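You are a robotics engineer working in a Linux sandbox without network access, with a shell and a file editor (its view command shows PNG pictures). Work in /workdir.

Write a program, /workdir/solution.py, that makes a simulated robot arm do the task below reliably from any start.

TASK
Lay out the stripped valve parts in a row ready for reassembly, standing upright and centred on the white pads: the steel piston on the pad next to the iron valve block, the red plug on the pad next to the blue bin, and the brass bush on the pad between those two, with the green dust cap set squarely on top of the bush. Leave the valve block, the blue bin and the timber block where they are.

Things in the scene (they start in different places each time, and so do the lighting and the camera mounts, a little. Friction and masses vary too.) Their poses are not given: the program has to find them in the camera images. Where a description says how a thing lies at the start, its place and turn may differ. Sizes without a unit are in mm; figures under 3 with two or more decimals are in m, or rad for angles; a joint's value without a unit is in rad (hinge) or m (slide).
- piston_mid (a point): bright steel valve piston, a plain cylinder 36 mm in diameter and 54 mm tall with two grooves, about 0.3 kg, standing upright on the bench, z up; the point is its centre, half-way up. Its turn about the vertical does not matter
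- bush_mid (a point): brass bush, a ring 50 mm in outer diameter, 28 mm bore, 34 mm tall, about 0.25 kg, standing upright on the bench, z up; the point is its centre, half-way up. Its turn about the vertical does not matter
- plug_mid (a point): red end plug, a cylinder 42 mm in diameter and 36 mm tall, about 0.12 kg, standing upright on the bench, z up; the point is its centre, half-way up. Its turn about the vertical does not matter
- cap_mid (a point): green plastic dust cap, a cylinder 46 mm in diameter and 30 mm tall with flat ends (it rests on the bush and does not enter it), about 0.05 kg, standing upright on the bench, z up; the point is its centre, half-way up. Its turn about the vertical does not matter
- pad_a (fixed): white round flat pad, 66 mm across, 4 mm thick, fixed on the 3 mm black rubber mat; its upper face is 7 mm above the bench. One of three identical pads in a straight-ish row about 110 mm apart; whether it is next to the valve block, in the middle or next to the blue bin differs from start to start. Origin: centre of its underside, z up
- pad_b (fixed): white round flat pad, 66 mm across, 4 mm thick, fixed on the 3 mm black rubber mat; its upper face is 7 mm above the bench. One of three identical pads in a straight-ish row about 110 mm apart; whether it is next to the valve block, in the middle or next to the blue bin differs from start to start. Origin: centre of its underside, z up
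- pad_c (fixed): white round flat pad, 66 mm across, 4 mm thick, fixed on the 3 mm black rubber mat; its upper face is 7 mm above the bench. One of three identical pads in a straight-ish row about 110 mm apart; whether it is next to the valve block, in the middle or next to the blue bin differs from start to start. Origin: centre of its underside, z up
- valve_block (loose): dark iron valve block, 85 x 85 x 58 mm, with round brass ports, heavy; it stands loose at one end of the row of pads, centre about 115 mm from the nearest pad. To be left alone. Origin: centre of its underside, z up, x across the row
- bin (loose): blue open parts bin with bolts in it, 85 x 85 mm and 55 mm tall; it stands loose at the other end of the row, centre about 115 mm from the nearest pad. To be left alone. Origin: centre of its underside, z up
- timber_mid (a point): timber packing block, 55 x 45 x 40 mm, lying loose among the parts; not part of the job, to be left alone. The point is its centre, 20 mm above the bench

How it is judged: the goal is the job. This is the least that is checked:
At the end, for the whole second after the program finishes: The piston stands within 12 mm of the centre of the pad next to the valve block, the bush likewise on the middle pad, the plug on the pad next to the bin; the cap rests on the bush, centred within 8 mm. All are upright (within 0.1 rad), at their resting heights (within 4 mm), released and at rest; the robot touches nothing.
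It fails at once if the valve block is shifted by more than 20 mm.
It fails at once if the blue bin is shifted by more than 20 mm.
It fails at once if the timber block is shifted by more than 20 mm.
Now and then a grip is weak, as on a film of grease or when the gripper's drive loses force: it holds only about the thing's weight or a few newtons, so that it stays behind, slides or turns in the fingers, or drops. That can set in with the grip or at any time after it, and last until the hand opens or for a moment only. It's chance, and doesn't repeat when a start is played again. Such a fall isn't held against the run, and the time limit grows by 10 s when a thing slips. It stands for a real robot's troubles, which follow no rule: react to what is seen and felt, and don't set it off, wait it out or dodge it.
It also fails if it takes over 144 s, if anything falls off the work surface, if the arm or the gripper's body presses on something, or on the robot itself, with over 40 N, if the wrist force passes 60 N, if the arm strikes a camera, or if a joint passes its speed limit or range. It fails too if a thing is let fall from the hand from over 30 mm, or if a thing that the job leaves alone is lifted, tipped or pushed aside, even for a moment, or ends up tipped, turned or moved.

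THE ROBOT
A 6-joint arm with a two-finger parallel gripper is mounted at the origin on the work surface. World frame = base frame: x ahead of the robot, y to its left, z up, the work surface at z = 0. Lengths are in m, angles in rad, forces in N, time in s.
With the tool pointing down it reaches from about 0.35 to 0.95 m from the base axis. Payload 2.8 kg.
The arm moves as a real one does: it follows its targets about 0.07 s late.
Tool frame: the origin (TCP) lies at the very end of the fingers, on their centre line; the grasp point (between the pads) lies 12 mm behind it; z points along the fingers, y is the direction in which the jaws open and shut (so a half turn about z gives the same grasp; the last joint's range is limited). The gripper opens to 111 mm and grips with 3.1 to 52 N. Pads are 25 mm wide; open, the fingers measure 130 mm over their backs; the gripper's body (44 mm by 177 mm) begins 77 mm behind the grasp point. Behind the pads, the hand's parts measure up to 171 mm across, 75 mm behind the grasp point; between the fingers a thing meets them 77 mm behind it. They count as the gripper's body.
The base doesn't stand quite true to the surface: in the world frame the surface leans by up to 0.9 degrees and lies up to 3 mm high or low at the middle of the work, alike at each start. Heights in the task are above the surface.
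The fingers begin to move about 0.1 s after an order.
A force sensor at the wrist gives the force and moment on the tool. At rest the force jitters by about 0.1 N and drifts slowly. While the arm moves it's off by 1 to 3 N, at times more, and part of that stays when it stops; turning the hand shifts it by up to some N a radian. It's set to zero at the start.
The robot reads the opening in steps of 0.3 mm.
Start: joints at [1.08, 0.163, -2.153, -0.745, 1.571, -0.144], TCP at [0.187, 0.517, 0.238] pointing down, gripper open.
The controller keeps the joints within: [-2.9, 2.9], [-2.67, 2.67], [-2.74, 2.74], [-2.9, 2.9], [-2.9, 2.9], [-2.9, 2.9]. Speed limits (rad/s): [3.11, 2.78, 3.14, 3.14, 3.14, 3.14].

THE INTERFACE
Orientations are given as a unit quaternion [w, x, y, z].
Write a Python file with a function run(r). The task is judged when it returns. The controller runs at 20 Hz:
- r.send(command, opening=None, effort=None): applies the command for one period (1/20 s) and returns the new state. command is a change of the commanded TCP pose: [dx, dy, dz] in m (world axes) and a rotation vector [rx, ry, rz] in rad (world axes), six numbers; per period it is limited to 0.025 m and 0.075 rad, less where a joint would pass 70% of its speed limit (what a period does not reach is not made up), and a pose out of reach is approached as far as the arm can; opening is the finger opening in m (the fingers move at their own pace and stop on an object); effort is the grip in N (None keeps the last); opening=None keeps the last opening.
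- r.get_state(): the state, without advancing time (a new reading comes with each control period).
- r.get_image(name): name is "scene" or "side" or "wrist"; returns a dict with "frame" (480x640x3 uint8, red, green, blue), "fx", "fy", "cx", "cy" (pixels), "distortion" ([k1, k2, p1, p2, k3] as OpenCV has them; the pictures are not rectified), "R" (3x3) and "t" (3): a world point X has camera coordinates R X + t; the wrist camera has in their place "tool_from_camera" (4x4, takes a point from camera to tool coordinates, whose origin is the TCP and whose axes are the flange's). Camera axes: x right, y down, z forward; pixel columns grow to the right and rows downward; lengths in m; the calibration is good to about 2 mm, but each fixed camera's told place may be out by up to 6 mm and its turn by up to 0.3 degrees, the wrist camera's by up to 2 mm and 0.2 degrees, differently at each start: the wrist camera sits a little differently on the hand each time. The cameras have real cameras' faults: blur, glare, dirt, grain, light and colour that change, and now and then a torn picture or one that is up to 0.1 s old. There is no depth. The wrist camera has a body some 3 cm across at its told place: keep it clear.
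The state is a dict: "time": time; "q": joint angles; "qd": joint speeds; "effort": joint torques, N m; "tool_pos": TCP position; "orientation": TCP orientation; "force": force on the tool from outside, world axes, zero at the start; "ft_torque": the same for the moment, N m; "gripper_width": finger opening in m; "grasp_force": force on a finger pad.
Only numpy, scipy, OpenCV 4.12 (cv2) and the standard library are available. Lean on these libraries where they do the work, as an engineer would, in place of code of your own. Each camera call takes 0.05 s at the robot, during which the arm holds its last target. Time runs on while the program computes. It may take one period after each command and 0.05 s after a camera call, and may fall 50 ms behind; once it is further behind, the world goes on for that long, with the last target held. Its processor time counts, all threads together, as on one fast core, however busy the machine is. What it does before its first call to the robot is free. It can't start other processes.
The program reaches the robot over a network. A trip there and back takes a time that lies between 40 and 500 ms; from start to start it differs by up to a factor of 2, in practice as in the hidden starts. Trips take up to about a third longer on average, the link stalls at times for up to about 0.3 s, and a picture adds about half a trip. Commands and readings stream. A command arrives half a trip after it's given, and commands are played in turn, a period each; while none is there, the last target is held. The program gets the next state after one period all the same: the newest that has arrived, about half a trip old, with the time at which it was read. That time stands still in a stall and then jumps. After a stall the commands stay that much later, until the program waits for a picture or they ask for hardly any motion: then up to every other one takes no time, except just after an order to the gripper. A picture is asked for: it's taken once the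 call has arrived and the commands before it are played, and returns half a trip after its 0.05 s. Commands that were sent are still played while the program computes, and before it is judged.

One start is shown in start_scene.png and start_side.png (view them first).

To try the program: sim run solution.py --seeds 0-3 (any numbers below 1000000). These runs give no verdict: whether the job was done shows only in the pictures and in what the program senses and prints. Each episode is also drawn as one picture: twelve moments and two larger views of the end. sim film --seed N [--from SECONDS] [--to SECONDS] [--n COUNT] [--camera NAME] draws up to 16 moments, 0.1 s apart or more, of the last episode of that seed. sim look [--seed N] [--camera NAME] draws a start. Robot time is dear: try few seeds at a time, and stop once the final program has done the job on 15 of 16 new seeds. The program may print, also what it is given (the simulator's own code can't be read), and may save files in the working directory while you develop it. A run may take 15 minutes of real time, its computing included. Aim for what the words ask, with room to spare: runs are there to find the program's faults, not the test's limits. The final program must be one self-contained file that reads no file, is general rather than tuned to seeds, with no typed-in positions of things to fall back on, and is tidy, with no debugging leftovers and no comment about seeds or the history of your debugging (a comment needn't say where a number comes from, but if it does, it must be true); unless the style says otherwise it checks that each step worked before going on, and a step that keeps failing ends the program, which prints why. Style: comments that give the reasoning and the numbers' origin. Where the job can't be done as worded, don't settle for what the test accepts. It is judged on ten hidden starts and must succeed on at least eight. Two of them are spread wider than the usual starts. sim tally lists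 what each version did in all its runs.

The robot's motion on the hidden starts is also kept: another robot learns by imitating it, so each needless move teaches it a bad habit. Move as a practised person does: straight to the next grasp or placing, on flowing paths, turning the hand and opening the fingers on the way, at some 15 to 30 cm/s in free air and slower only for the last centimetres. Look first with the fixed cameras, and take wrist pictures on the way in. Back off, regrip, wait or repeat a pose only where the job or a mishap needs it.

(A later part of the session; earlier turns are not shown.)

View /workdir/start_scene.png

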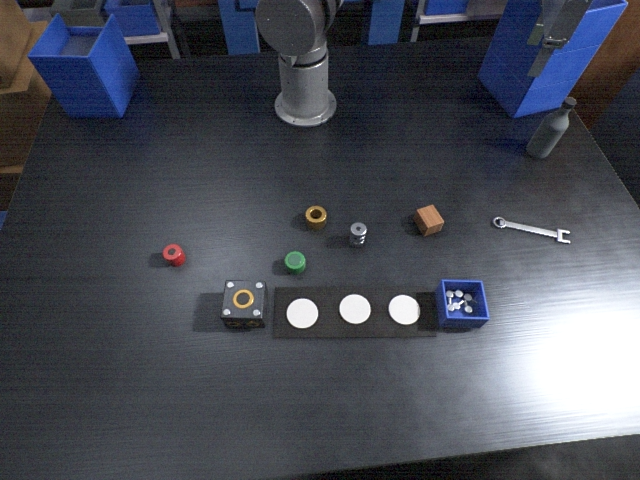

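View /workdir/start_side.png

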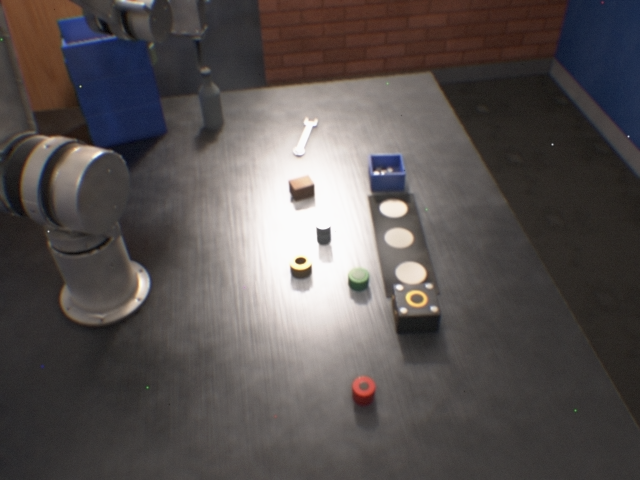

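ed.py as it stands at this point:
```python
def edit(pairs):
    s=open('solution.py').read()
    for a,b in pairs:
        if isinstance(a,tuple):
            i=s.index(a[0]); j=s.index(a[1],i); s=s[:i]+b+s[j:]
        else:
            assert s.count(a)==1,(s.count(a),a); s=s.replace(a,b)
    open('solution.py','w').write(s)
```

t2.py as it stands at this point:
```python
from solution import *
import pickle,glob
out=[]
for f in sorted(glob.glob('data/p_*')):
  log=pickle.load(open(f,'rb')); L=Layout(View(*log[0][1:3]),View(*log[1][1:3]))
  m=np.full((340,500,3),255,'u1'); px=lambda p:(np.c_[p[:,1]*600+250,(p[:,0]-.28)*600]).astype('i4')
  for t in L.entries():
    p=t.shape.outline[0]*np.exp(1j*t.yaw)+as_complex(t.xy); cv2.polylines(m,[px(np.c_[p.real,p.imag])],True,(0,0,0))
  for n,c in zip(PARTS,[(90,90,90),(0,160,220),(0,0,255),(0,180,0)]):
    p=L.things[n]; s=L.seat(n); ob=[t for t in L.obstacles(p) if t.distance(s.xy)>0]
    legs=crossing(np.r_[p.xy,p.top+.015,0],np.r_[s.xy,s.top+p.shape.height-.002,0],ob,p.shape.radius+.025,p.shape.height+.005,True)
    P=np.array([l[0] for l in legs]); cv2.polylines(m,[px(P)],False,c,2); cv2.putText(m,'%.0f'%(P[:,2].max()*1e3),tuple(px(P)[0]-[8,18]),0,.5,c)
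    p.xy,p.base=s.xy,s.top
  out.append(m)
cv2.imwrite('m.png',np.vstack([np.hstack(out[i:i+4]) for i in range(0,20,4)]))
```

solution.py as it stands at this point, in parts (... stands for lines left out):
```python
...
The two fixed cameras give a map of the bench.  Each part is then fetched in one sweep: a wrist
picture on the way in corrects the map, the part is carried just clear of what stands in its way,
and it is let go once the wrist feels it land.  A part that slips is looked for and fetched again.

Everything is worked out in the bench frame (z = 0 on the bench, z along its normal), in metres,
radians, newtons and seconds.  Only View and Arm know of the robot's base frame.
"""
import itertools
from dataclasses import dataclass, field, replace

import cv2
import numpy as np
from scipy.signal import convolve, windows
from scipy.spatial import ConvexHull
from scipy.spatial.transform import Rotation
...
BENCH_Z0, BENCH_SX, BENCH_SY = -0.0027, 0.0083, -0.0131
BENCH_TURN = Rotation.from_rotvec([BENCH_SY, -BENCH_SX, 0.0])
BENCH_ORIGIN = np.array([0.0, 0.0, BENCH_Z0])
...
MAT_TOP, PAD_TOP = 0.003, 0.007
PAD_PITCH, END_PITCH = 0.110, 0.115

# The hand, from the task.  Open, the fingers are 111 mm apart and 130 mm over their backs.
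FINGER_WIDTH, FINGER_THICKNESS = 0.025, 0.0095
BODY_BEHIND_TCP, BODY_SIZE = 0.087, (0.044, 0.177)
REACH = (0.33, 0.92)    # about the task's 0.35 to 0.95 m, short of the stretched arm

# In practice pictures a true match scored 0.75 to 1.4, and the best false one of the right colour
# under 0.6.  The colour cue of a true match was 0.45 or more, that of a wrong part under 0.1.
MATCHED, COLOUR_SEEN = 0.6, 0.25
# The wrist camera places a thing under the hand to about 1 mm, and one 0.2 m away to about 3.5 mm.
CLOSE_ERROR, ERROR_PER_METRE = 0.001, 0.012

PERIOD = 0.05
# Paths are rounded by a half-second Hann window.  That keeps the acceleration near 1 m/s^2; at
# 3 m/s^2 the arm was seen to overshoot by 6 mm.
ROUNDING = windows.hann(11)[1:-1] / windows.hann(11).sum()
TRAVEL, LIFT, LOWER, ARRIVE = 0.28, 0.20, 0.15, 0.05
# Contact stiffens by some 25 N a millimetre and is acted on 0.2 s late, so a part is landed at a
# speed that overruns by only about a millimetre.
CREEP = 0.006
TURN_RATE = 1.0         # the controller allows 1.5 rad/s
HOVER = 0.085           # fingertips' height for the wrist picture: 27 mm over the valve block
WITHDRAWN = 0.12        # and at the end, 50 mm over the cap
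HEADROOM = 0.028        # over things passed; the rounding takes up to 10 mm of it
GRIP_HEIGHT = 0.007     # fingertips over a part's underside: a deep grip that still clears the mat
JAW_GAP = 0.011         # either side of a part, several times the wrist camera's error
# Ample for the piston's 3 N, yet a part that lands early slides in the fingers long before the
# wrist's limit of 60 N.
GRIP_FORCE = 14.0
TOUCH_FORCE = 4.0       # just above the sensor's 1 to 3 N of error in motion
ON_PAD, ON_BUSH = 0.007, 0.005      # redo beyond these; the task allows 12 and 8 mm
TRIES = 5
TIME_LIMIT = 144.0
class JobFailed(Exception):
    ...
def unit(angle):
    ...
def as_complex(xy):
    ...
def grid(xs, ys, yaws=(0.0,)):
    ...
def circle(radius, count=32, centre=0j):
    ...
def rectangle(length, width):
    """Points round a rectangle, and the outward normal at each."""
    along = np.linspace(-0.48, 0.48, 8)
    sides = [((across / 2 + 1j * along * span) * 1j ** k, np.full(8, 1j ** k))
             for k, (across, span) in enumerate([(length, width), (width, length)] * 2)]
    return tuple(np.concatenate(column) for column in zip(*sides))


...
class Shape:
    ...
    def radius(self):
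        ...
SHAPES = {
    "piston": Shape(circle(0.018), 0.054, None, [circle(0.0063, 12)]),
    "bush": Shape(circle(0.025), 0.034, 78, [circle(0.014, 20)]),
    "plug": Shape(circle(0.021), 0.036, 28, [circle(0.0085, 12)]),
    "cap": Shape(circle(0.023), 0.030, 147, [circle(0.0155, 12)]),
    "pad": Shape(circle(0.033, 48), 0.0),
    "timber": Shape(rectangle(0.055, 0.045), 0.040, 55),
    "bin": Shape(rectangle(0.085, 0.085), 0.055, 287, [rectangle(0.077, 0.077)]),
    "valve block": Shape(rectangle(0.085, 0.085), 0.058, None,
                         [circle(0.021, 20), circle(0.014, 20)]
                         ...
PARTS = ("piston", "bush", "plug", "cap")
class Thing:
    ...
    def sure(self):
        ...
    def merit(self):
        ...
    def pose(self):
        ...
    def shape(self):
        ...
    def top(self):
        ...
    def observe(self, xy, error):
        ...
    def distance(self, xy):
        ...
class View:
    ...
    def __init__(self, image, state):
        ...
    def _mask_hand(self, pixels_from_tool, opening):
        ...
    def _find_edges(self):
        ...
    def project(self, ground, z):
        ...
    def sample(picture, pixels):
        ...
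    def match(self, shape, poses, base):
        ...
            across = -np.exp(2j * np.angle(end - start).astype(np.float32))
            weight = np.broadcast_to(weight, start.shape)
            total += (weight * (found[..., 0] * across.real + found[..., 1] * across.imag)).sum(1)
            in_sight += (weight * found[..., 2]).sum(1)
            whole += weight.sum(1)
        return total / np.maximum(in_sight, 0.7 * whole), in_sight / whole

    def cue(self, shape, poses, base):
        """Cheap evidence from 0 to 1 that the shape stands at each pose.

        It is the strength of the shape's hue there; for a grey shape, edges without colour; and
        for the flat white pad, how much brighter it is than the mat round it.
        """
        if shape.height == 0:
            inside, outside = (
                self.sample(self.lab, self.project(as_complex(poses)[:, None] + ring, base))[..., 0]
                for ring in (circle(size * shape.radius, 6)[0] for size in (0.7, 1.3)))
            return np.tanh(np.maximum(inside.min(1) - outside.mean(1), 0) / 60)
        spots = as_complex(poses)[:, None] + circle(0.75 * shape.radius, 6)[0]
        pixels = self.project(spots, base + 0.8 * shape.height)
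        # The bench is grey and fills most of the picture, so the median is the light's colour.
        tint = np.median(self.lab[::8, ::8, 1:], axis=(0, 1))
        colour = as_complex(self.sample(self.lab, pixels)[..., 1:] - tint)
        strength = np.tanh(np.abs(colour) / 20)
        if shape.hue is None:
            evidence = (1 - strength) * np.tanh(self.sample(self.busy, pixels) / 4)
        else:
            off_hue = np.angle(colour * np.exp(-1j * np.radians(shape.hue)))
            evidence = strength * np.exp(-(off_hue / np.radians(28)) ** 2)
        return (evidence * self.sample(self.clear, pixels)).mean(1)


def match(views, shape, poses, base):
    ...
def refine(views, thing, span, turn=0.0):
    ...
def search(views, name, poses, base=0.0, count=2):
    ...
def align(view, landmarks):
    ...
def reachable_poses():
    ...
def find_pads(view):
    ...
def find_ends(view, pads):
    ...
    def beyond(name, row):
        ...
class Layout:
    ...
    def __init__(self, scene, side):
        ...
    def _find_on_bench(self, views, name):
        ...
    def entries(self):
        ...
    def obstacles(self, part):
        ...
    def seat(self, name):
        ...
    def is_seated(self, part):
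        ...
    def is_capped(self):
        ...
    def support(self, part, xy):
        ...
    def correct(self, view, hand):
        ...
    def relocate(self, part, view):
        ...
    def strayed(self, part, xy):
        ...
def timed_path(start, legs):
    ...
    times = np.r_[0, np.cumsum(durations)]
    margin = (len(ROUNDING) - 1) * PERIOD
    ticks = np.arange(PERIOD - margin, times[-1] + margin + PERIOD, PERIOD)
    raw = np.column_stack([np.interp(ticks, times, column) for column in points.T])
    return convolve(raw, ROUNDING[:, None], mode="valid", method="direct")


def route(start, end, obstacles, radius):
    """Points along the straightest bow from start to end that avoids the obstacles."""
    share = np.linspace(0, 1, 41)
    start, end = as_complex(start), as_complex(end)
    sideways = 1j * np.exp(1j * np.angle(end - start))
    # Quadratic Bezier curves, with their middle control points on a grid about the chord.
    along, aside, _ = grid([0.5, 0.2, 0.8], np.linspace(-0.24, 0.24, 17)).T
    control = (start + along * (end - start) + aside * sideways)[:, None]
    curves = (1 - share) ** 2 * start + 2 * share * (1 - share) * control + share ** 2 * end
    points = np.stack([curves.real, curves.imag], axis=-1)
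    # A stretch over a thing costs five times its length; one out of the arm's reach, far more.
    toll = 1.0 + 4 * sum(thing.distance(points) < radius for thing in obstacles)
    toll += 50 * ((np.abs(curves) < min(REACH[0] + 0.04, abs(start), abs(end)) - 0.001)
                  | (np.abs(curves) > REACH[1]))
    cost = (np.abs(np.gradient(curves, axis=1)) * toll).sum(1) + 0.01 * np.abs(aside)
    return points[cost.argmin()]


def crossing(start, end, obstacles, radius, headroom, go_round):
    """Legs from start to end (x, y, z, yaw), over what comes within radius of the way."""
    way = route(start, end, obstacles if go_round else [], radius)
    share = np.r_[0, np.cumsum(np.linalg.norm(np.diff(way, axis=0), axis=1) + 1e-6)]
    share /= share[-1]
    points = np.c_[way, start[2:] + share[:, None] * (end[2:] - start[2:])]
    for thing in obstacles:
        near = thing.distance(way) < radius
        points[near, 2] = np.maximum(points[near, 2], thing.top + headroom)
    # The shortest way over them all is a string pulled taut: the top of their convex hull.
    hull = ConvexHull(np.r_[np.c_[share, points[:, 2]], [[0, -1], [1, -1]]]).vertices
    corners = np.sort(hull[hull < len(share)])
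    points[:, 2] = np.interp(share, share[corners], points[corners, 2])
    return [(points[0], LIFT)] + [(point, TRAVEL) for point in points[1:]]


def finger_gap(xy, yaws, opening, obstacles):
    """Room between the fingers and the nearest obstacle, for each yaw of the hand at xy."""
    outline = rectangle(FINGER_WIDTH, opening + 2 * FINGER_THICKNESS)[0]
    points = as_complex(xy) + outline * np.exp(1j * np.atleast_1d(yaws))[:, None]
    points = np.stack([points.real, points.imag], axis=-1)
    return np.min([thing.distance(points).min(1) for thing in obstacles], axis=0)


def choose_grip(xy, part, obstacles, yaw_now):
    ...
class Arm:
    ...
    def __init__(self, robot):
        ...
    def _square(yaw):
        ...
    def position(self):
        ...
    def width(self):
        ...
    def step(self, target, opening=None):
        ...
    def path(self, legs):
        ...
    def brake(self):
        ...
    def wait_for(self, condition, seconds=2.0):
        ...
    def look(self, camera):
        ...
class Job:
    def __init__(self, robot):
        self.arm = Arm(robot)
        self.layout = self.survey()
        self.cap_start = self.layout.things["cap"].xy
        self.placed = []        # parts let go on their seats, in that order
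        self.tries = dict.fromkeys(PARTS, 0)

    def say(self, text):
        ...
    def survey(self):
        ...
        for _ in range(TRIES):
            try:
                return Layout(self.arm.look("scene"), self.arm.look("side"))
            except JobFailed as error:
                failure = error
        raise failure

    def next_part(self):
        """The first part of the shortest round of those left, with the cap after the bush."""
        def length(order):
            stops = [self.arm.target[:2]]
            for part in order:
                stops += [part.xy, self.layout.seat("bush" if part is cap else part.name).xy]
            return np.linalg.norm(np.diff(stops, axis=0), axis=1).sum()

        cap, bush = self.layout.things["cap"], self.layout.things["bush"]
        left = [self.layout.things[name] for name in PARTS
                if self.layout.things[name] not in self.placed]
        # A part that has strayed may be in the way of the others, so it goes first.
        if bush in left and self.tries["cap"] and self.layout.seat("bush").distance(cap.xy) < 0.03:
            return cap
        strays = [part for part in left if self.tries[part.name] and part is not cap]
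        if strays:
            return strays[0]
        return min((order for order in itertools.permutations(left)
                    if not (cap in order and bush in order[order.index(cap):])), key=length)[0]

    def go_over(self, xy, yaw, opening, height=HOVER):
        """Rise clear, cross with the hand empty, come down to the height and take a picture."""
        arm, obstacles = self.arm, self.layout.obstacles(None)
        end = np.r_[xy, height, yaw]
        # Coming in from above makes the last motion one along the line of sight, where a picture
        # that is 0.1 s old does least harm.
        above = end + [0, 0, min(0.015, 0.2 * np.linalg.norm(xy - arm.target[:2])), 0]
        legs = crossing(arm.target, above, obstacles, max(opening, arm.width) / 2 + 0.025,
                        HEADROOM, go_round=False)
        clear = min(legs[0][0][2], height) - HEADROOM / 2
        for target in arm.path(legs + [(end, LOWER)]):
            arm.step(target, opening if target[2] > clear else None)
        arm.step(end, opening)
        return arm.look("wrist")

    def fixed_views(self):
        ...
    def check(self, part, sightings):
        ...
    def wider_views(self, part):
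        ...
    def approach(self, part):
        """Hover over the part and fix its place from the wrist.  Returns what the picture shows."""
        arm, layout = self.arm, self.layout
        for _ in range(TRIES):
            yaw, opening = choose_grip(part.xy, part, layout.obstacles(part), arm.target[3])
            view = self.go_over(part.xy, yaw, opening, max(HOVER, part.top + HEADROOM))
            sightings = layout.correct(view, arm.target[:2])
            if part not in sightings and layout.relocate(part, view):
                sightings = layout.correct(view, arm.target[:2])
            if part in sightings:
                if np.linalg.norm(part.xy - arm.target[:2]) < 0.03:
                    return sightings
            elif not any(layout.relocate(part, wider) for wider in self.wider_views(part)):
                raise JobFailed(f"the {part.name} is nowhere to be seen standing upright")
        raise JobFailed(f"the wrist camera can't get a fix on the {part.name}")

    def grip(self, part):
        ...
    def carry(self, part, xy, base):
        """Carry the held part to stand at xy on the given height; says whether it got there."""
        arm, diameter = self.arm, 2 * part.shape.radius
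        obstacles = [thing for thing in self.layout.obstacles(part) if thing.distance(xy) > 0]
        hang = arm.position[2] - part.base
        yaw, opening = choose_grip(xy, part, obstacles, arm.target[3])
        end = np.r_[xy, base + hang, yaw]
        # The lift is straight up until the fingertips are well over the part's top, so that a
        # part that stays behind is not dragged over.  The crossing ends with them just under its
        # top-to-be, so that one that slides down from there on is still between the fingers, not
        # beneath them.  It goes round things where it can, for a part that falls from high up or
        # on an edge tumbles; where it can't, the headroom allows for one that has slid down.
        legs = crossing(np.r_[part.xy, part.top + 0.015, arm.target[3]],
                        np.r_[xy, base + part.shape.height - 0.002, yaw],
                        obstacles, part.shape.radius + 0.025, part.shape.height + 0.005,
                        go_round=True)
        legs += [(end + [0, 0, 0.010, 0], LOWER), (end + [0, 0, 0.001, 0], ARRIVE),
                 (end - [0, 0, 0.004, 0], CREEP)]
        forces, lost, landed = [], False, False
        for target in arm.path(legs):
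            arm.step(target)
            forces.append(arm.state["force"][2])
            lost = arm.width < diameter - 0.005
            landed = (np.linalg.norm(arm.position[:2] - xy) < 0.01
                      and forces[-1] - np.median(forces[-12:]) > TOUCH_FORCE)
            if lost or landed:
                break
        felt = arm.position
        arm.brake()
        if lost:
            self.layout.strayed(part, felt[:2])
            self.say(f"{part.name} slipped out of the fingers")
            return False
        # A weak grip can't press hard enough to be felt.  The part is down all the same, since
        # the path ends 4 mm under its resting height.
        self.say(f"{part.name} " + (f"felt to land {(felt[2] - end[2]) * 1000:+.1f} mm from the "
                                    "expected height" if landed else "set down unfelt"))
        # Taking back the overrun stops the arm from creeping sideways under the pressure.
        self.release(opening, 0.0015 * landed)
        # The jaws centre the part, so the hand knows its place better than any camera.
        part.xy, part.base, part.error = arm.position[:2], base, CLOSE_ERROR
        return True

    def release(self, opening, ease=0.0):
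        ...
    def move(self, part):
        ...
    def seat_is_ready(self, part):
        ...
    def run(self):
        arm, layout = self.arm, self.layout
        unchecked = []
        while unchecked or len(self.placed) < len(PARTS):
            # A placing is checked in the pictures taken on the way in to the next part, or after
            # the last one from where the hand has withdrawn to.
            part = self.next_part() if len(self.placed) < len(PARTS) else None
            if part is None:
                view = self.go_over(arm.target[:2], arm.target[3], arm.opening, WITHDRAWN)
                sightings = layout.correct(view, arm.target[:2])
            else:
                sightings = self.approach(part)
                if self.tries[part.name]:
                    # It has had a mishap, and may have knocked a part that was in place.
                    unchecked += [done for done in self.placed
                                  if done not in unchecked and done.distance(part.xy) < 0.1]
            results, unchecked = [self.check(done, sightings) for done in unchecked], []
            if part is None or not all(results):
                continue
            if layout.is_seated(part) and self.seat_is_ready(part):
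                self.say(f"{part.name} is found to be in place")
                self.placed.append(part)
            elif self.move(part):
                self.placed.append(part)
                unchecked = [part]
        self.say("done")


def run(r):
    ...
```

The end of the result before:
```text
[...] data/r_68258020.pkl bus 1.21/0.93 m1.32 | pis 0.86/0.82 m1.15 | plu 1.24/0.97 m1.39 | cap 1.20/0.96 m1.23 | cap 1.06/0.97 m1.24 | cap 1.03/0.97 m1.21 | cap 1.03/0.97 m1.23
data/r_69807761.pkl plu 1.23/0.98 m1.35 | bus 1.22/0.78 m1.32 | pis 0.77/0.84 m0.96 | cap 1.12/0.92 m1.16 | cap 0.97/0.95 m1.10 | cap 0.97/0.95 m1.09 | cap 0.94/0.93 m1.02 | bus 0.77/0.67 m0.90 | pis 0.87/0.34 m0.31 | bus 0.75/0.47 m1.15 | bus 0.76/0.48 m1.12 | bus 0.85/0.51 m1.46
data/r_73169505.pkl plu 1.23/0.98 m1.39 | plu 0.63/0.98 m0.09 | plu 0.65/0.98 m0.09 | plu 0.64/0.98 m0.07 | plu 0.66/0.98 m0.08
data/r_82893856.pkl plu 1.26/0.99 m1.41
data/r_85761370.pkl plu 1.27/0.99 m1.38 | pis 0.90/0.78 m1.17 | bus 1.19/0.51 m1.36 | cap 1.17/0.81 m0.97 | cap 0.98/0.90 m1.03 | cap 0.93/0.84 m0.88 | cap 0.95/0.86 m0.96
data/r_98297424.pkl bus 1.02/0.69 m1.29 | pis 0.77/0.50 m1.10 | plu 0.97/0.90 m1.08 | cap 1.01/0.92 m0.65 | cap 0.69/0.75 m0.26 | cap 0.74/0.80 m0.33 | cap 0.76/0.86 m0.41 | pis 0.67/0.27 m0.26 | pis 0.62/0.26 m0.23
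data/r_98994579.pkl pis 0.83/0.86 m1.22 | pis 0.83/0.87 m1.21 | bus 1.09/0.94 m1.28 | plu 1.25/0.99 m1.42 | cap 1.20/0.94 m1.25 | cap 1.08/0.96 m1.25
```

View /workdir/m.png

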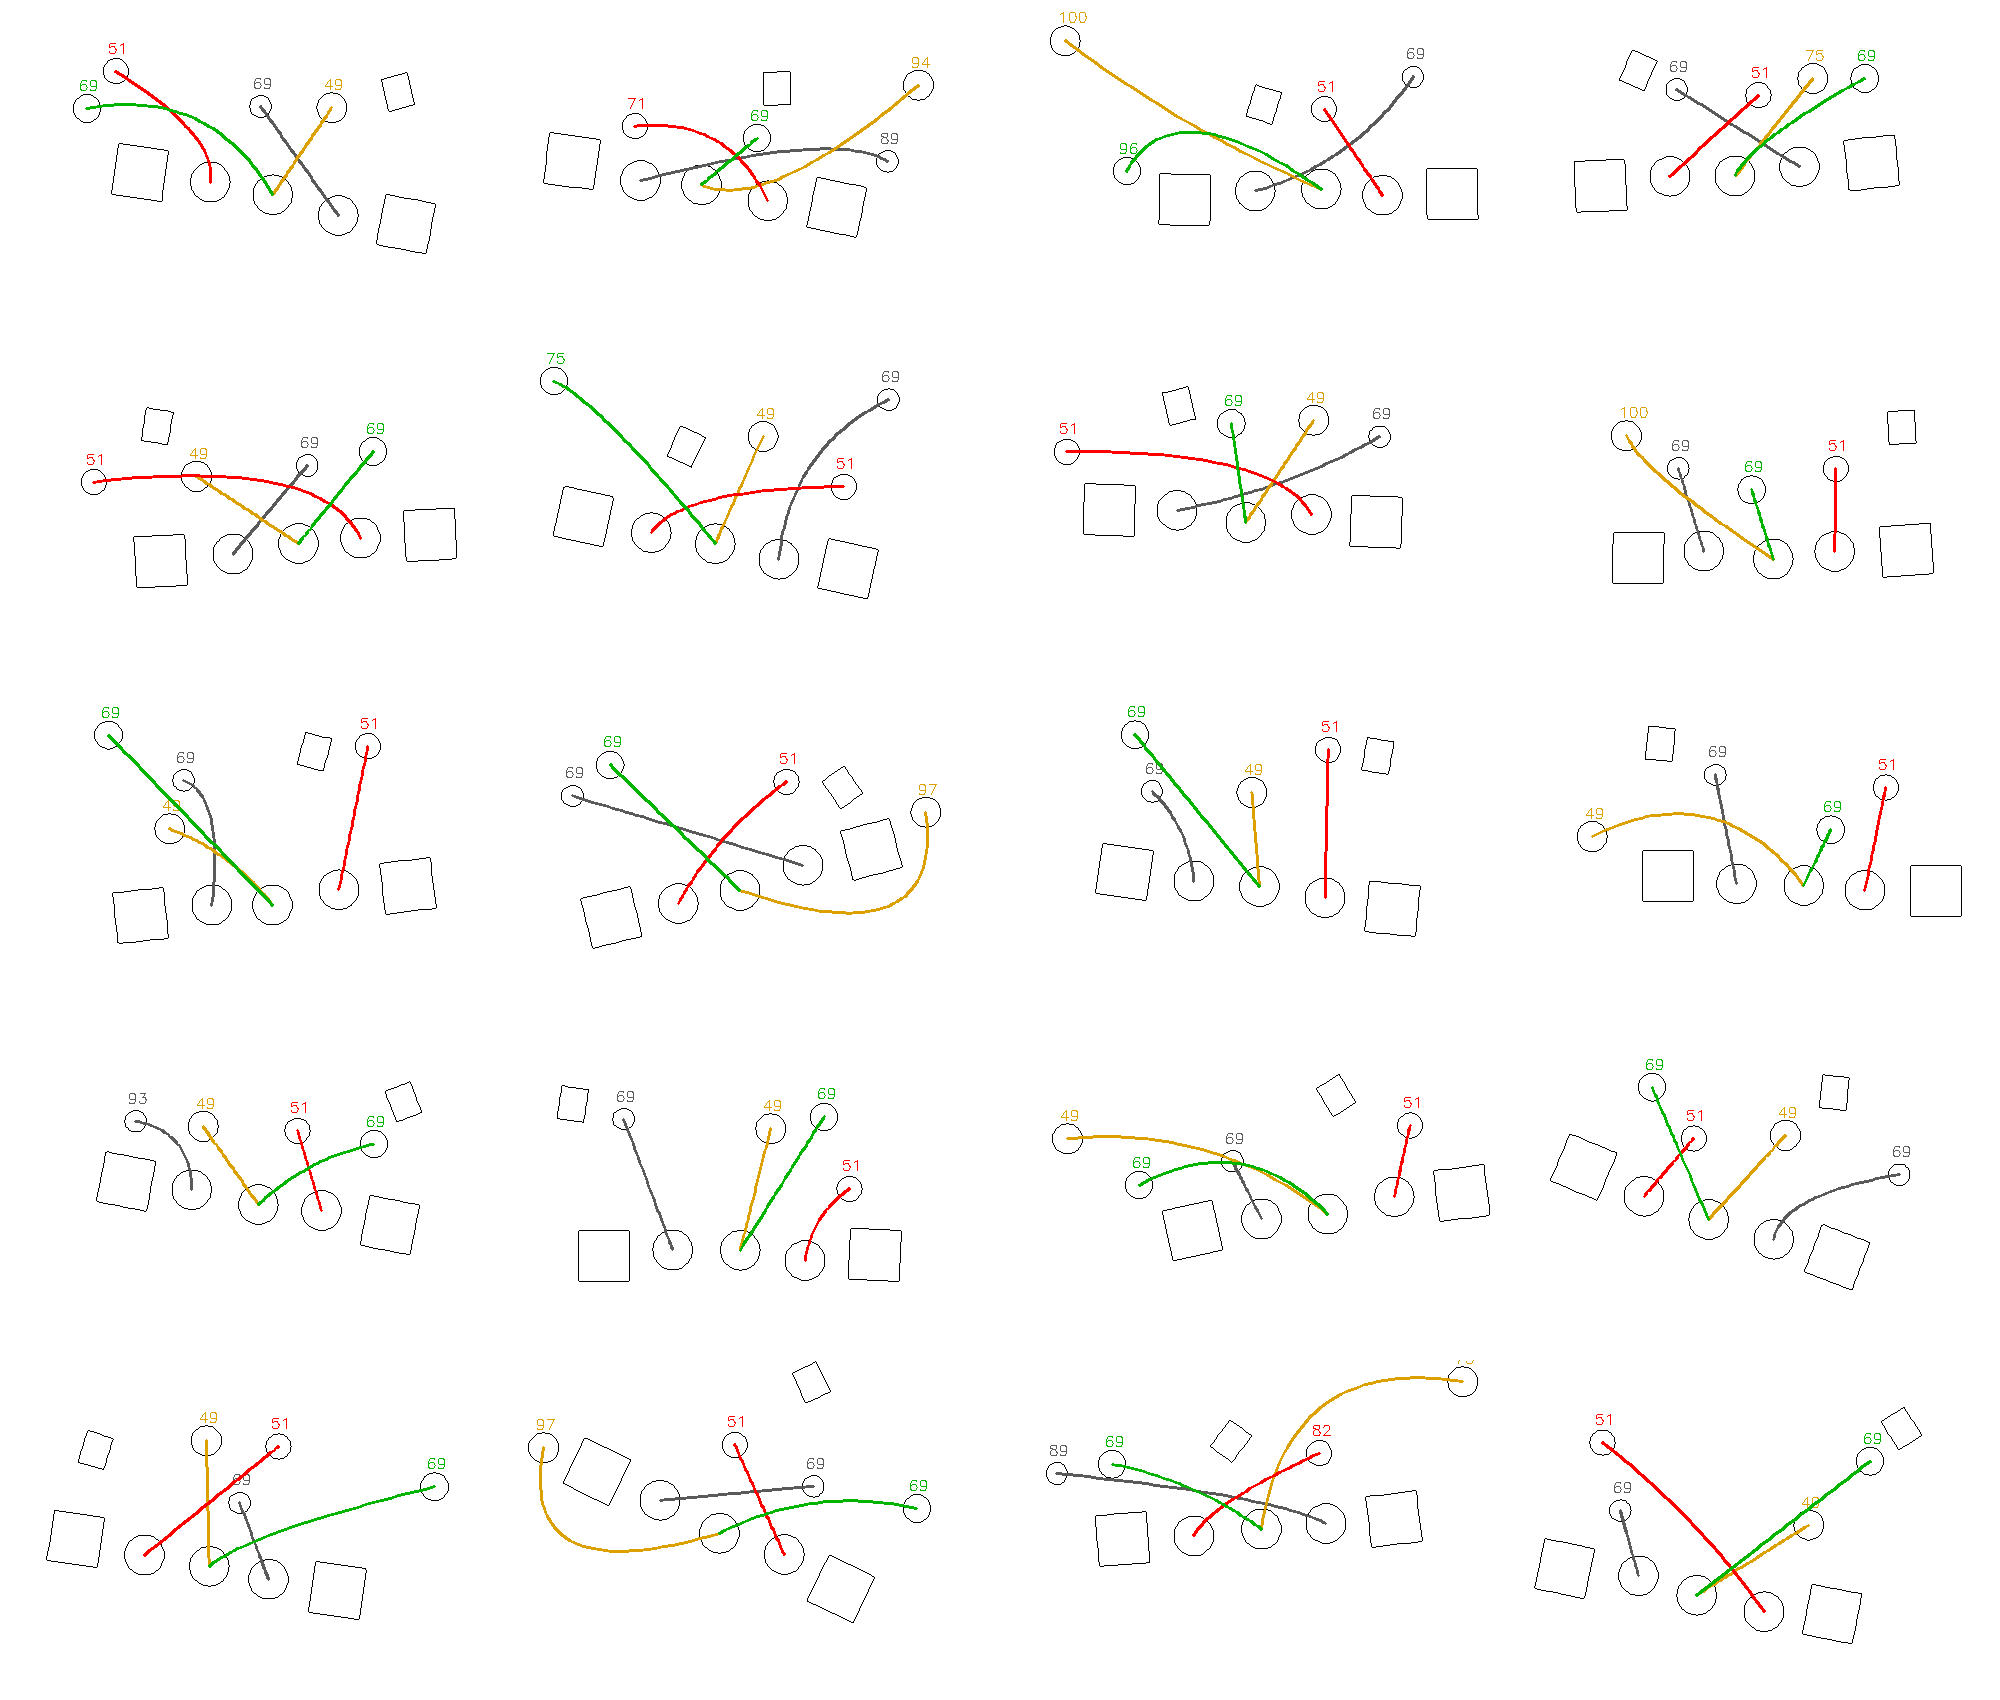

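```bash
cd /workdir; python3 - <<'E'
from ed import edit
edit([
(("def route(","    # The shortest way over them all"),'''def crossing(start, end, obstacles, radius, headroom, loaded):
    """The way from start to end (x, y, z, yaw), as points, and what it costs in metres.

    It rises over whatever comes within radius.  With a load it would rather bow round things,
    because a part that slips tumbles if it falls from high up or on an edge.
    """
    share = np.linspace(0, 1, 41)
    a, b = as_complex(start), as_complex(end)
    # Quadratic Bezier curves, with their middle control points on a grid about the chord.
    along, aside, _ = grid([0.5, 0.2, 0.8], np.linspace(-0.2, 0.2, 17)).T
    control = (a + along * (b - a) + aside * 1j * np.exp(1j * np.angle(b - a)))[:, None]
    curves = (1 - share) ** 2 * a + 2 * share * (1 - share) * control + share ** 2 * b
    ways = np.stack([curves.real, curves.imag], axis=-1)
    needed = np.zeros(curves.shape)
    toll = 1.0 + 50 * ((np.abs(curves) < min(REACH[0] + 0.04, abs(a), abs(b)) - 0.001)
                       | (np.abs(curves) > REACH[1]))
    for thing in obstacles:
        distance = thing.distance(ways)
        needed = np.maximum(needed, (thing.top + headroom) * (distance < radius))
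        toll += loaded * (distance < radius / 2)
    climb = np.maximum(needed.max(1) - max(start[2], end[2]), 0)
    steps = np.abs(np.diff(curves, axis=1)) + 1e-6
    cost = (steps * toll[:, 1:]).sum(1) + 3 * loaded * climb + 0.01 * np.abs(aside)
    best = cost.argmin()
    share = np.r_[0, np.cumsum(steps[best])] / steps[best].sum()
    points = np.c_[ways[best], start[2:] + share[:, None] * (end[2:] - start[2:])]
    points[:, 2] = np.maximum(points[:, 2], needed[best])
'''),
('''    return [(points[0], LIFT)] + [(point, TRAVEL) for point in points[1:]]
''','''    return points, cost[best]


def carrying(part, xy, base, obstacles, yaws=(0.0, 0.0)):
    """The crossing with a part that is to stand at xy on the given height.

    It begins with the fingertips well over the part's top, so that a part that stays behind is
    not dragged over.  It ends with them just under its top-to-be, so that one that slides down
    from there on is still between the fingers and not beneath them.  The headroom allows for a
    part that has slid right down to the fingertips.
    """
    shape = part.shape
    return crossing(np.r_[part.xy, part.top + 0.015, yaws[0]],
                    np.r_[xy, base + shape.height - 0.002, yaws[1]],
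                    [thing for thing in obstacles if thing.distance(xy) > 0],
                    shape.radius + SIDE_ROOM, shape.height + 0.005, loaded=True)


def best_order(layout, hand):
    """The parts in the order that gives the shortest and lowest ways, the cap after the bush."""
    def seat(part):
        return layout.seat("bush" if part.name == "cap" else part.name)

    @functools.cache
    def carry_cost(part, done):
        standing = [replace(thing, xy=seat(thing).xy, base=PAD_TOP) if thing in done else thing
                    for thing in layout.obstacles(part)]
        return carrying(part, seat(part).xy, layout.seat(part.name).top, standing)[1]

    def cost(order):
        starts = [hand] + [seat(part).xy for part in order]
        return sum(np.linalg.norm(part.xy - starts[k]) + carry_cost(part, frozenset(order[:k]))
                   for k, part in enumerate(order))

    orders = (order for order in itertools.permutations(PARTS)
              if order.index("bush") < order.index("cap"))
    return min(([layout.things[name] for name in order] for order in orders), key=cost)
'''),
("import itertools\n","import functools\nimport itertools\n"),
("GRIP_HEIGHT = ","SIDE_ROOM = 0.025       # beside a jaw's face: 12 mm for the finger's corner, the rest for error\nGRIP_HEIGHT = "),
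(("    def next_part(self):","    def go_over("),'''    def next_part(self):
        """The first part not yet in place; but a fallen cap goes first if it blocks the bush."""
        part = next((part for part in self.order if part not in self.placed), None)
        cap = self.layout.things["cap"]
        if (part is self.layout.seat("cap") and self.tries["cap"]
                and self.layout.seat("bush").distance(cap.xy) < 0.03):
            return cap
        return part

'''),
("        self.cap_start = ","        self.order = best_order(self.layout, self.arm.target[:2])\n        self.cap_start = "),
("            part = self.next_part() if len(self.placed) < len(PARTS) else None\n","            part = self.next_part()\n"),
(("        legs = crossing(arm.target, above","            arm.step(target, opening if target[2]"),'''        way, _ = crossing(arm.target, above, obstacles, max(opening, arm.width) / 2 + SIDE_ROOM,
                          HEADROOM, loaded=False)
        clear = min(way[0, 2], height) - HEADROOM / 2
        for target in arm.path(along(way) + [(end, LOWER)]):
'''),
(("        # The lift is straight up","        legs += [(end + [0, 0, 0.010"),'''        legs = along(carrying(part, xy, base, obstacles, (arm.target[3], yaw))[0])
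'''),
("def finger_gap(",'''def along(way):
    """Legs that rise straight to the start of a crossing and then follow it."""
    return [(way[0], LIFT)] + [(point, TRAVEL) for point in way[1:]]


def finger_gap('''),
("    along, aside, _ = grid","    ahead, aside, _ = grid"),("(a + along * (b - a)","(a + ahead * (b - a)"),
("    along = np.linspace(-0.48","    share = np.linspace(-0.48"),("1j * along * span","1j * share * span"),
(("# In practice pictures","# The wrist camera places"),'''# In practice pictures a true match scored from 0.7 (heavy grain) to 1.5, with a colour cue of 0.35
# or more; a part of another colour had a cue under 0.1.  The mark on a part's top scored 0.25 (the
# cap's, in heavy grain) to 1.4, and 0.1 or less when the part had fallen over.
MATCHED, COLOUR_SEEN, MARK_SEEN = 0.55, 0.25, 0.18
'''),
('''            if part in sightings:
                if np.linalg.norm(part.xy - arm.target[:2]) < 0.03:
                    return sightings
''','''            if part in sightings:
                if np.linalg.norm(part.xy - arm.target[:2]) < 0.03:
                    if self.tries[part.name] and not view.shows_top(sightings[part]):
                        raise JobFailed(f"the {part.name} has fallen on its side or upside down")
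                    return sightings
'''),
("    def cue(self, shape",'''    def shows_top(self, part):
        """Whether the mark that only a part's top end bears is there, to within a millimetre."""
        near = (-0.001, 0.0, 0.001)
        mark = Shape(part.shape.marks[0], 0.0)
        return self.match(mark, part.pose + grid(near, near), part.top)[0].max() > MARK_SEEN

    def cue(self, shape'''),
])
s=open('t2.py').read()
s=s.replace("for n,c in zip(PARTS,[(90,90,90),(0,160,220),(0,0,255),(0,180,0)]):","import time;t0=time.process_time();order=best_order(L,np.array([.187,.517]));print('%.2f'%(time.process_time()-t0),end=' ')\n  for k,n in enumerate(p.name for p in order):\n    c=dict(zip(PARTS,[(90,90,90),(0,160,220),(0,0,255),(0,180,0)]))[n]")
i=s.index("    legs=");j=s.index("; cv2.polylines(m,[px(P)]")
s=s[:i]+"    P=carrying(p,s.xy,s.top,ob)[0]"+s[j:].replace("'%.0f'%(P[:,2].max()*1e3)","'%d:%.0f'%(k,P[:,2].max()*1e3)")
open('t2.py','w').write(s)
E
python3 t2.py
```

View /workdir/m.png

```text
0.04 0.04 0.03 0.03 0.04 0.04 0.03 0.04 0.04 0.03 0.04 0.04 0.04 0.04 0.03 0.04 0.04 0.03 0.04 0.04
```

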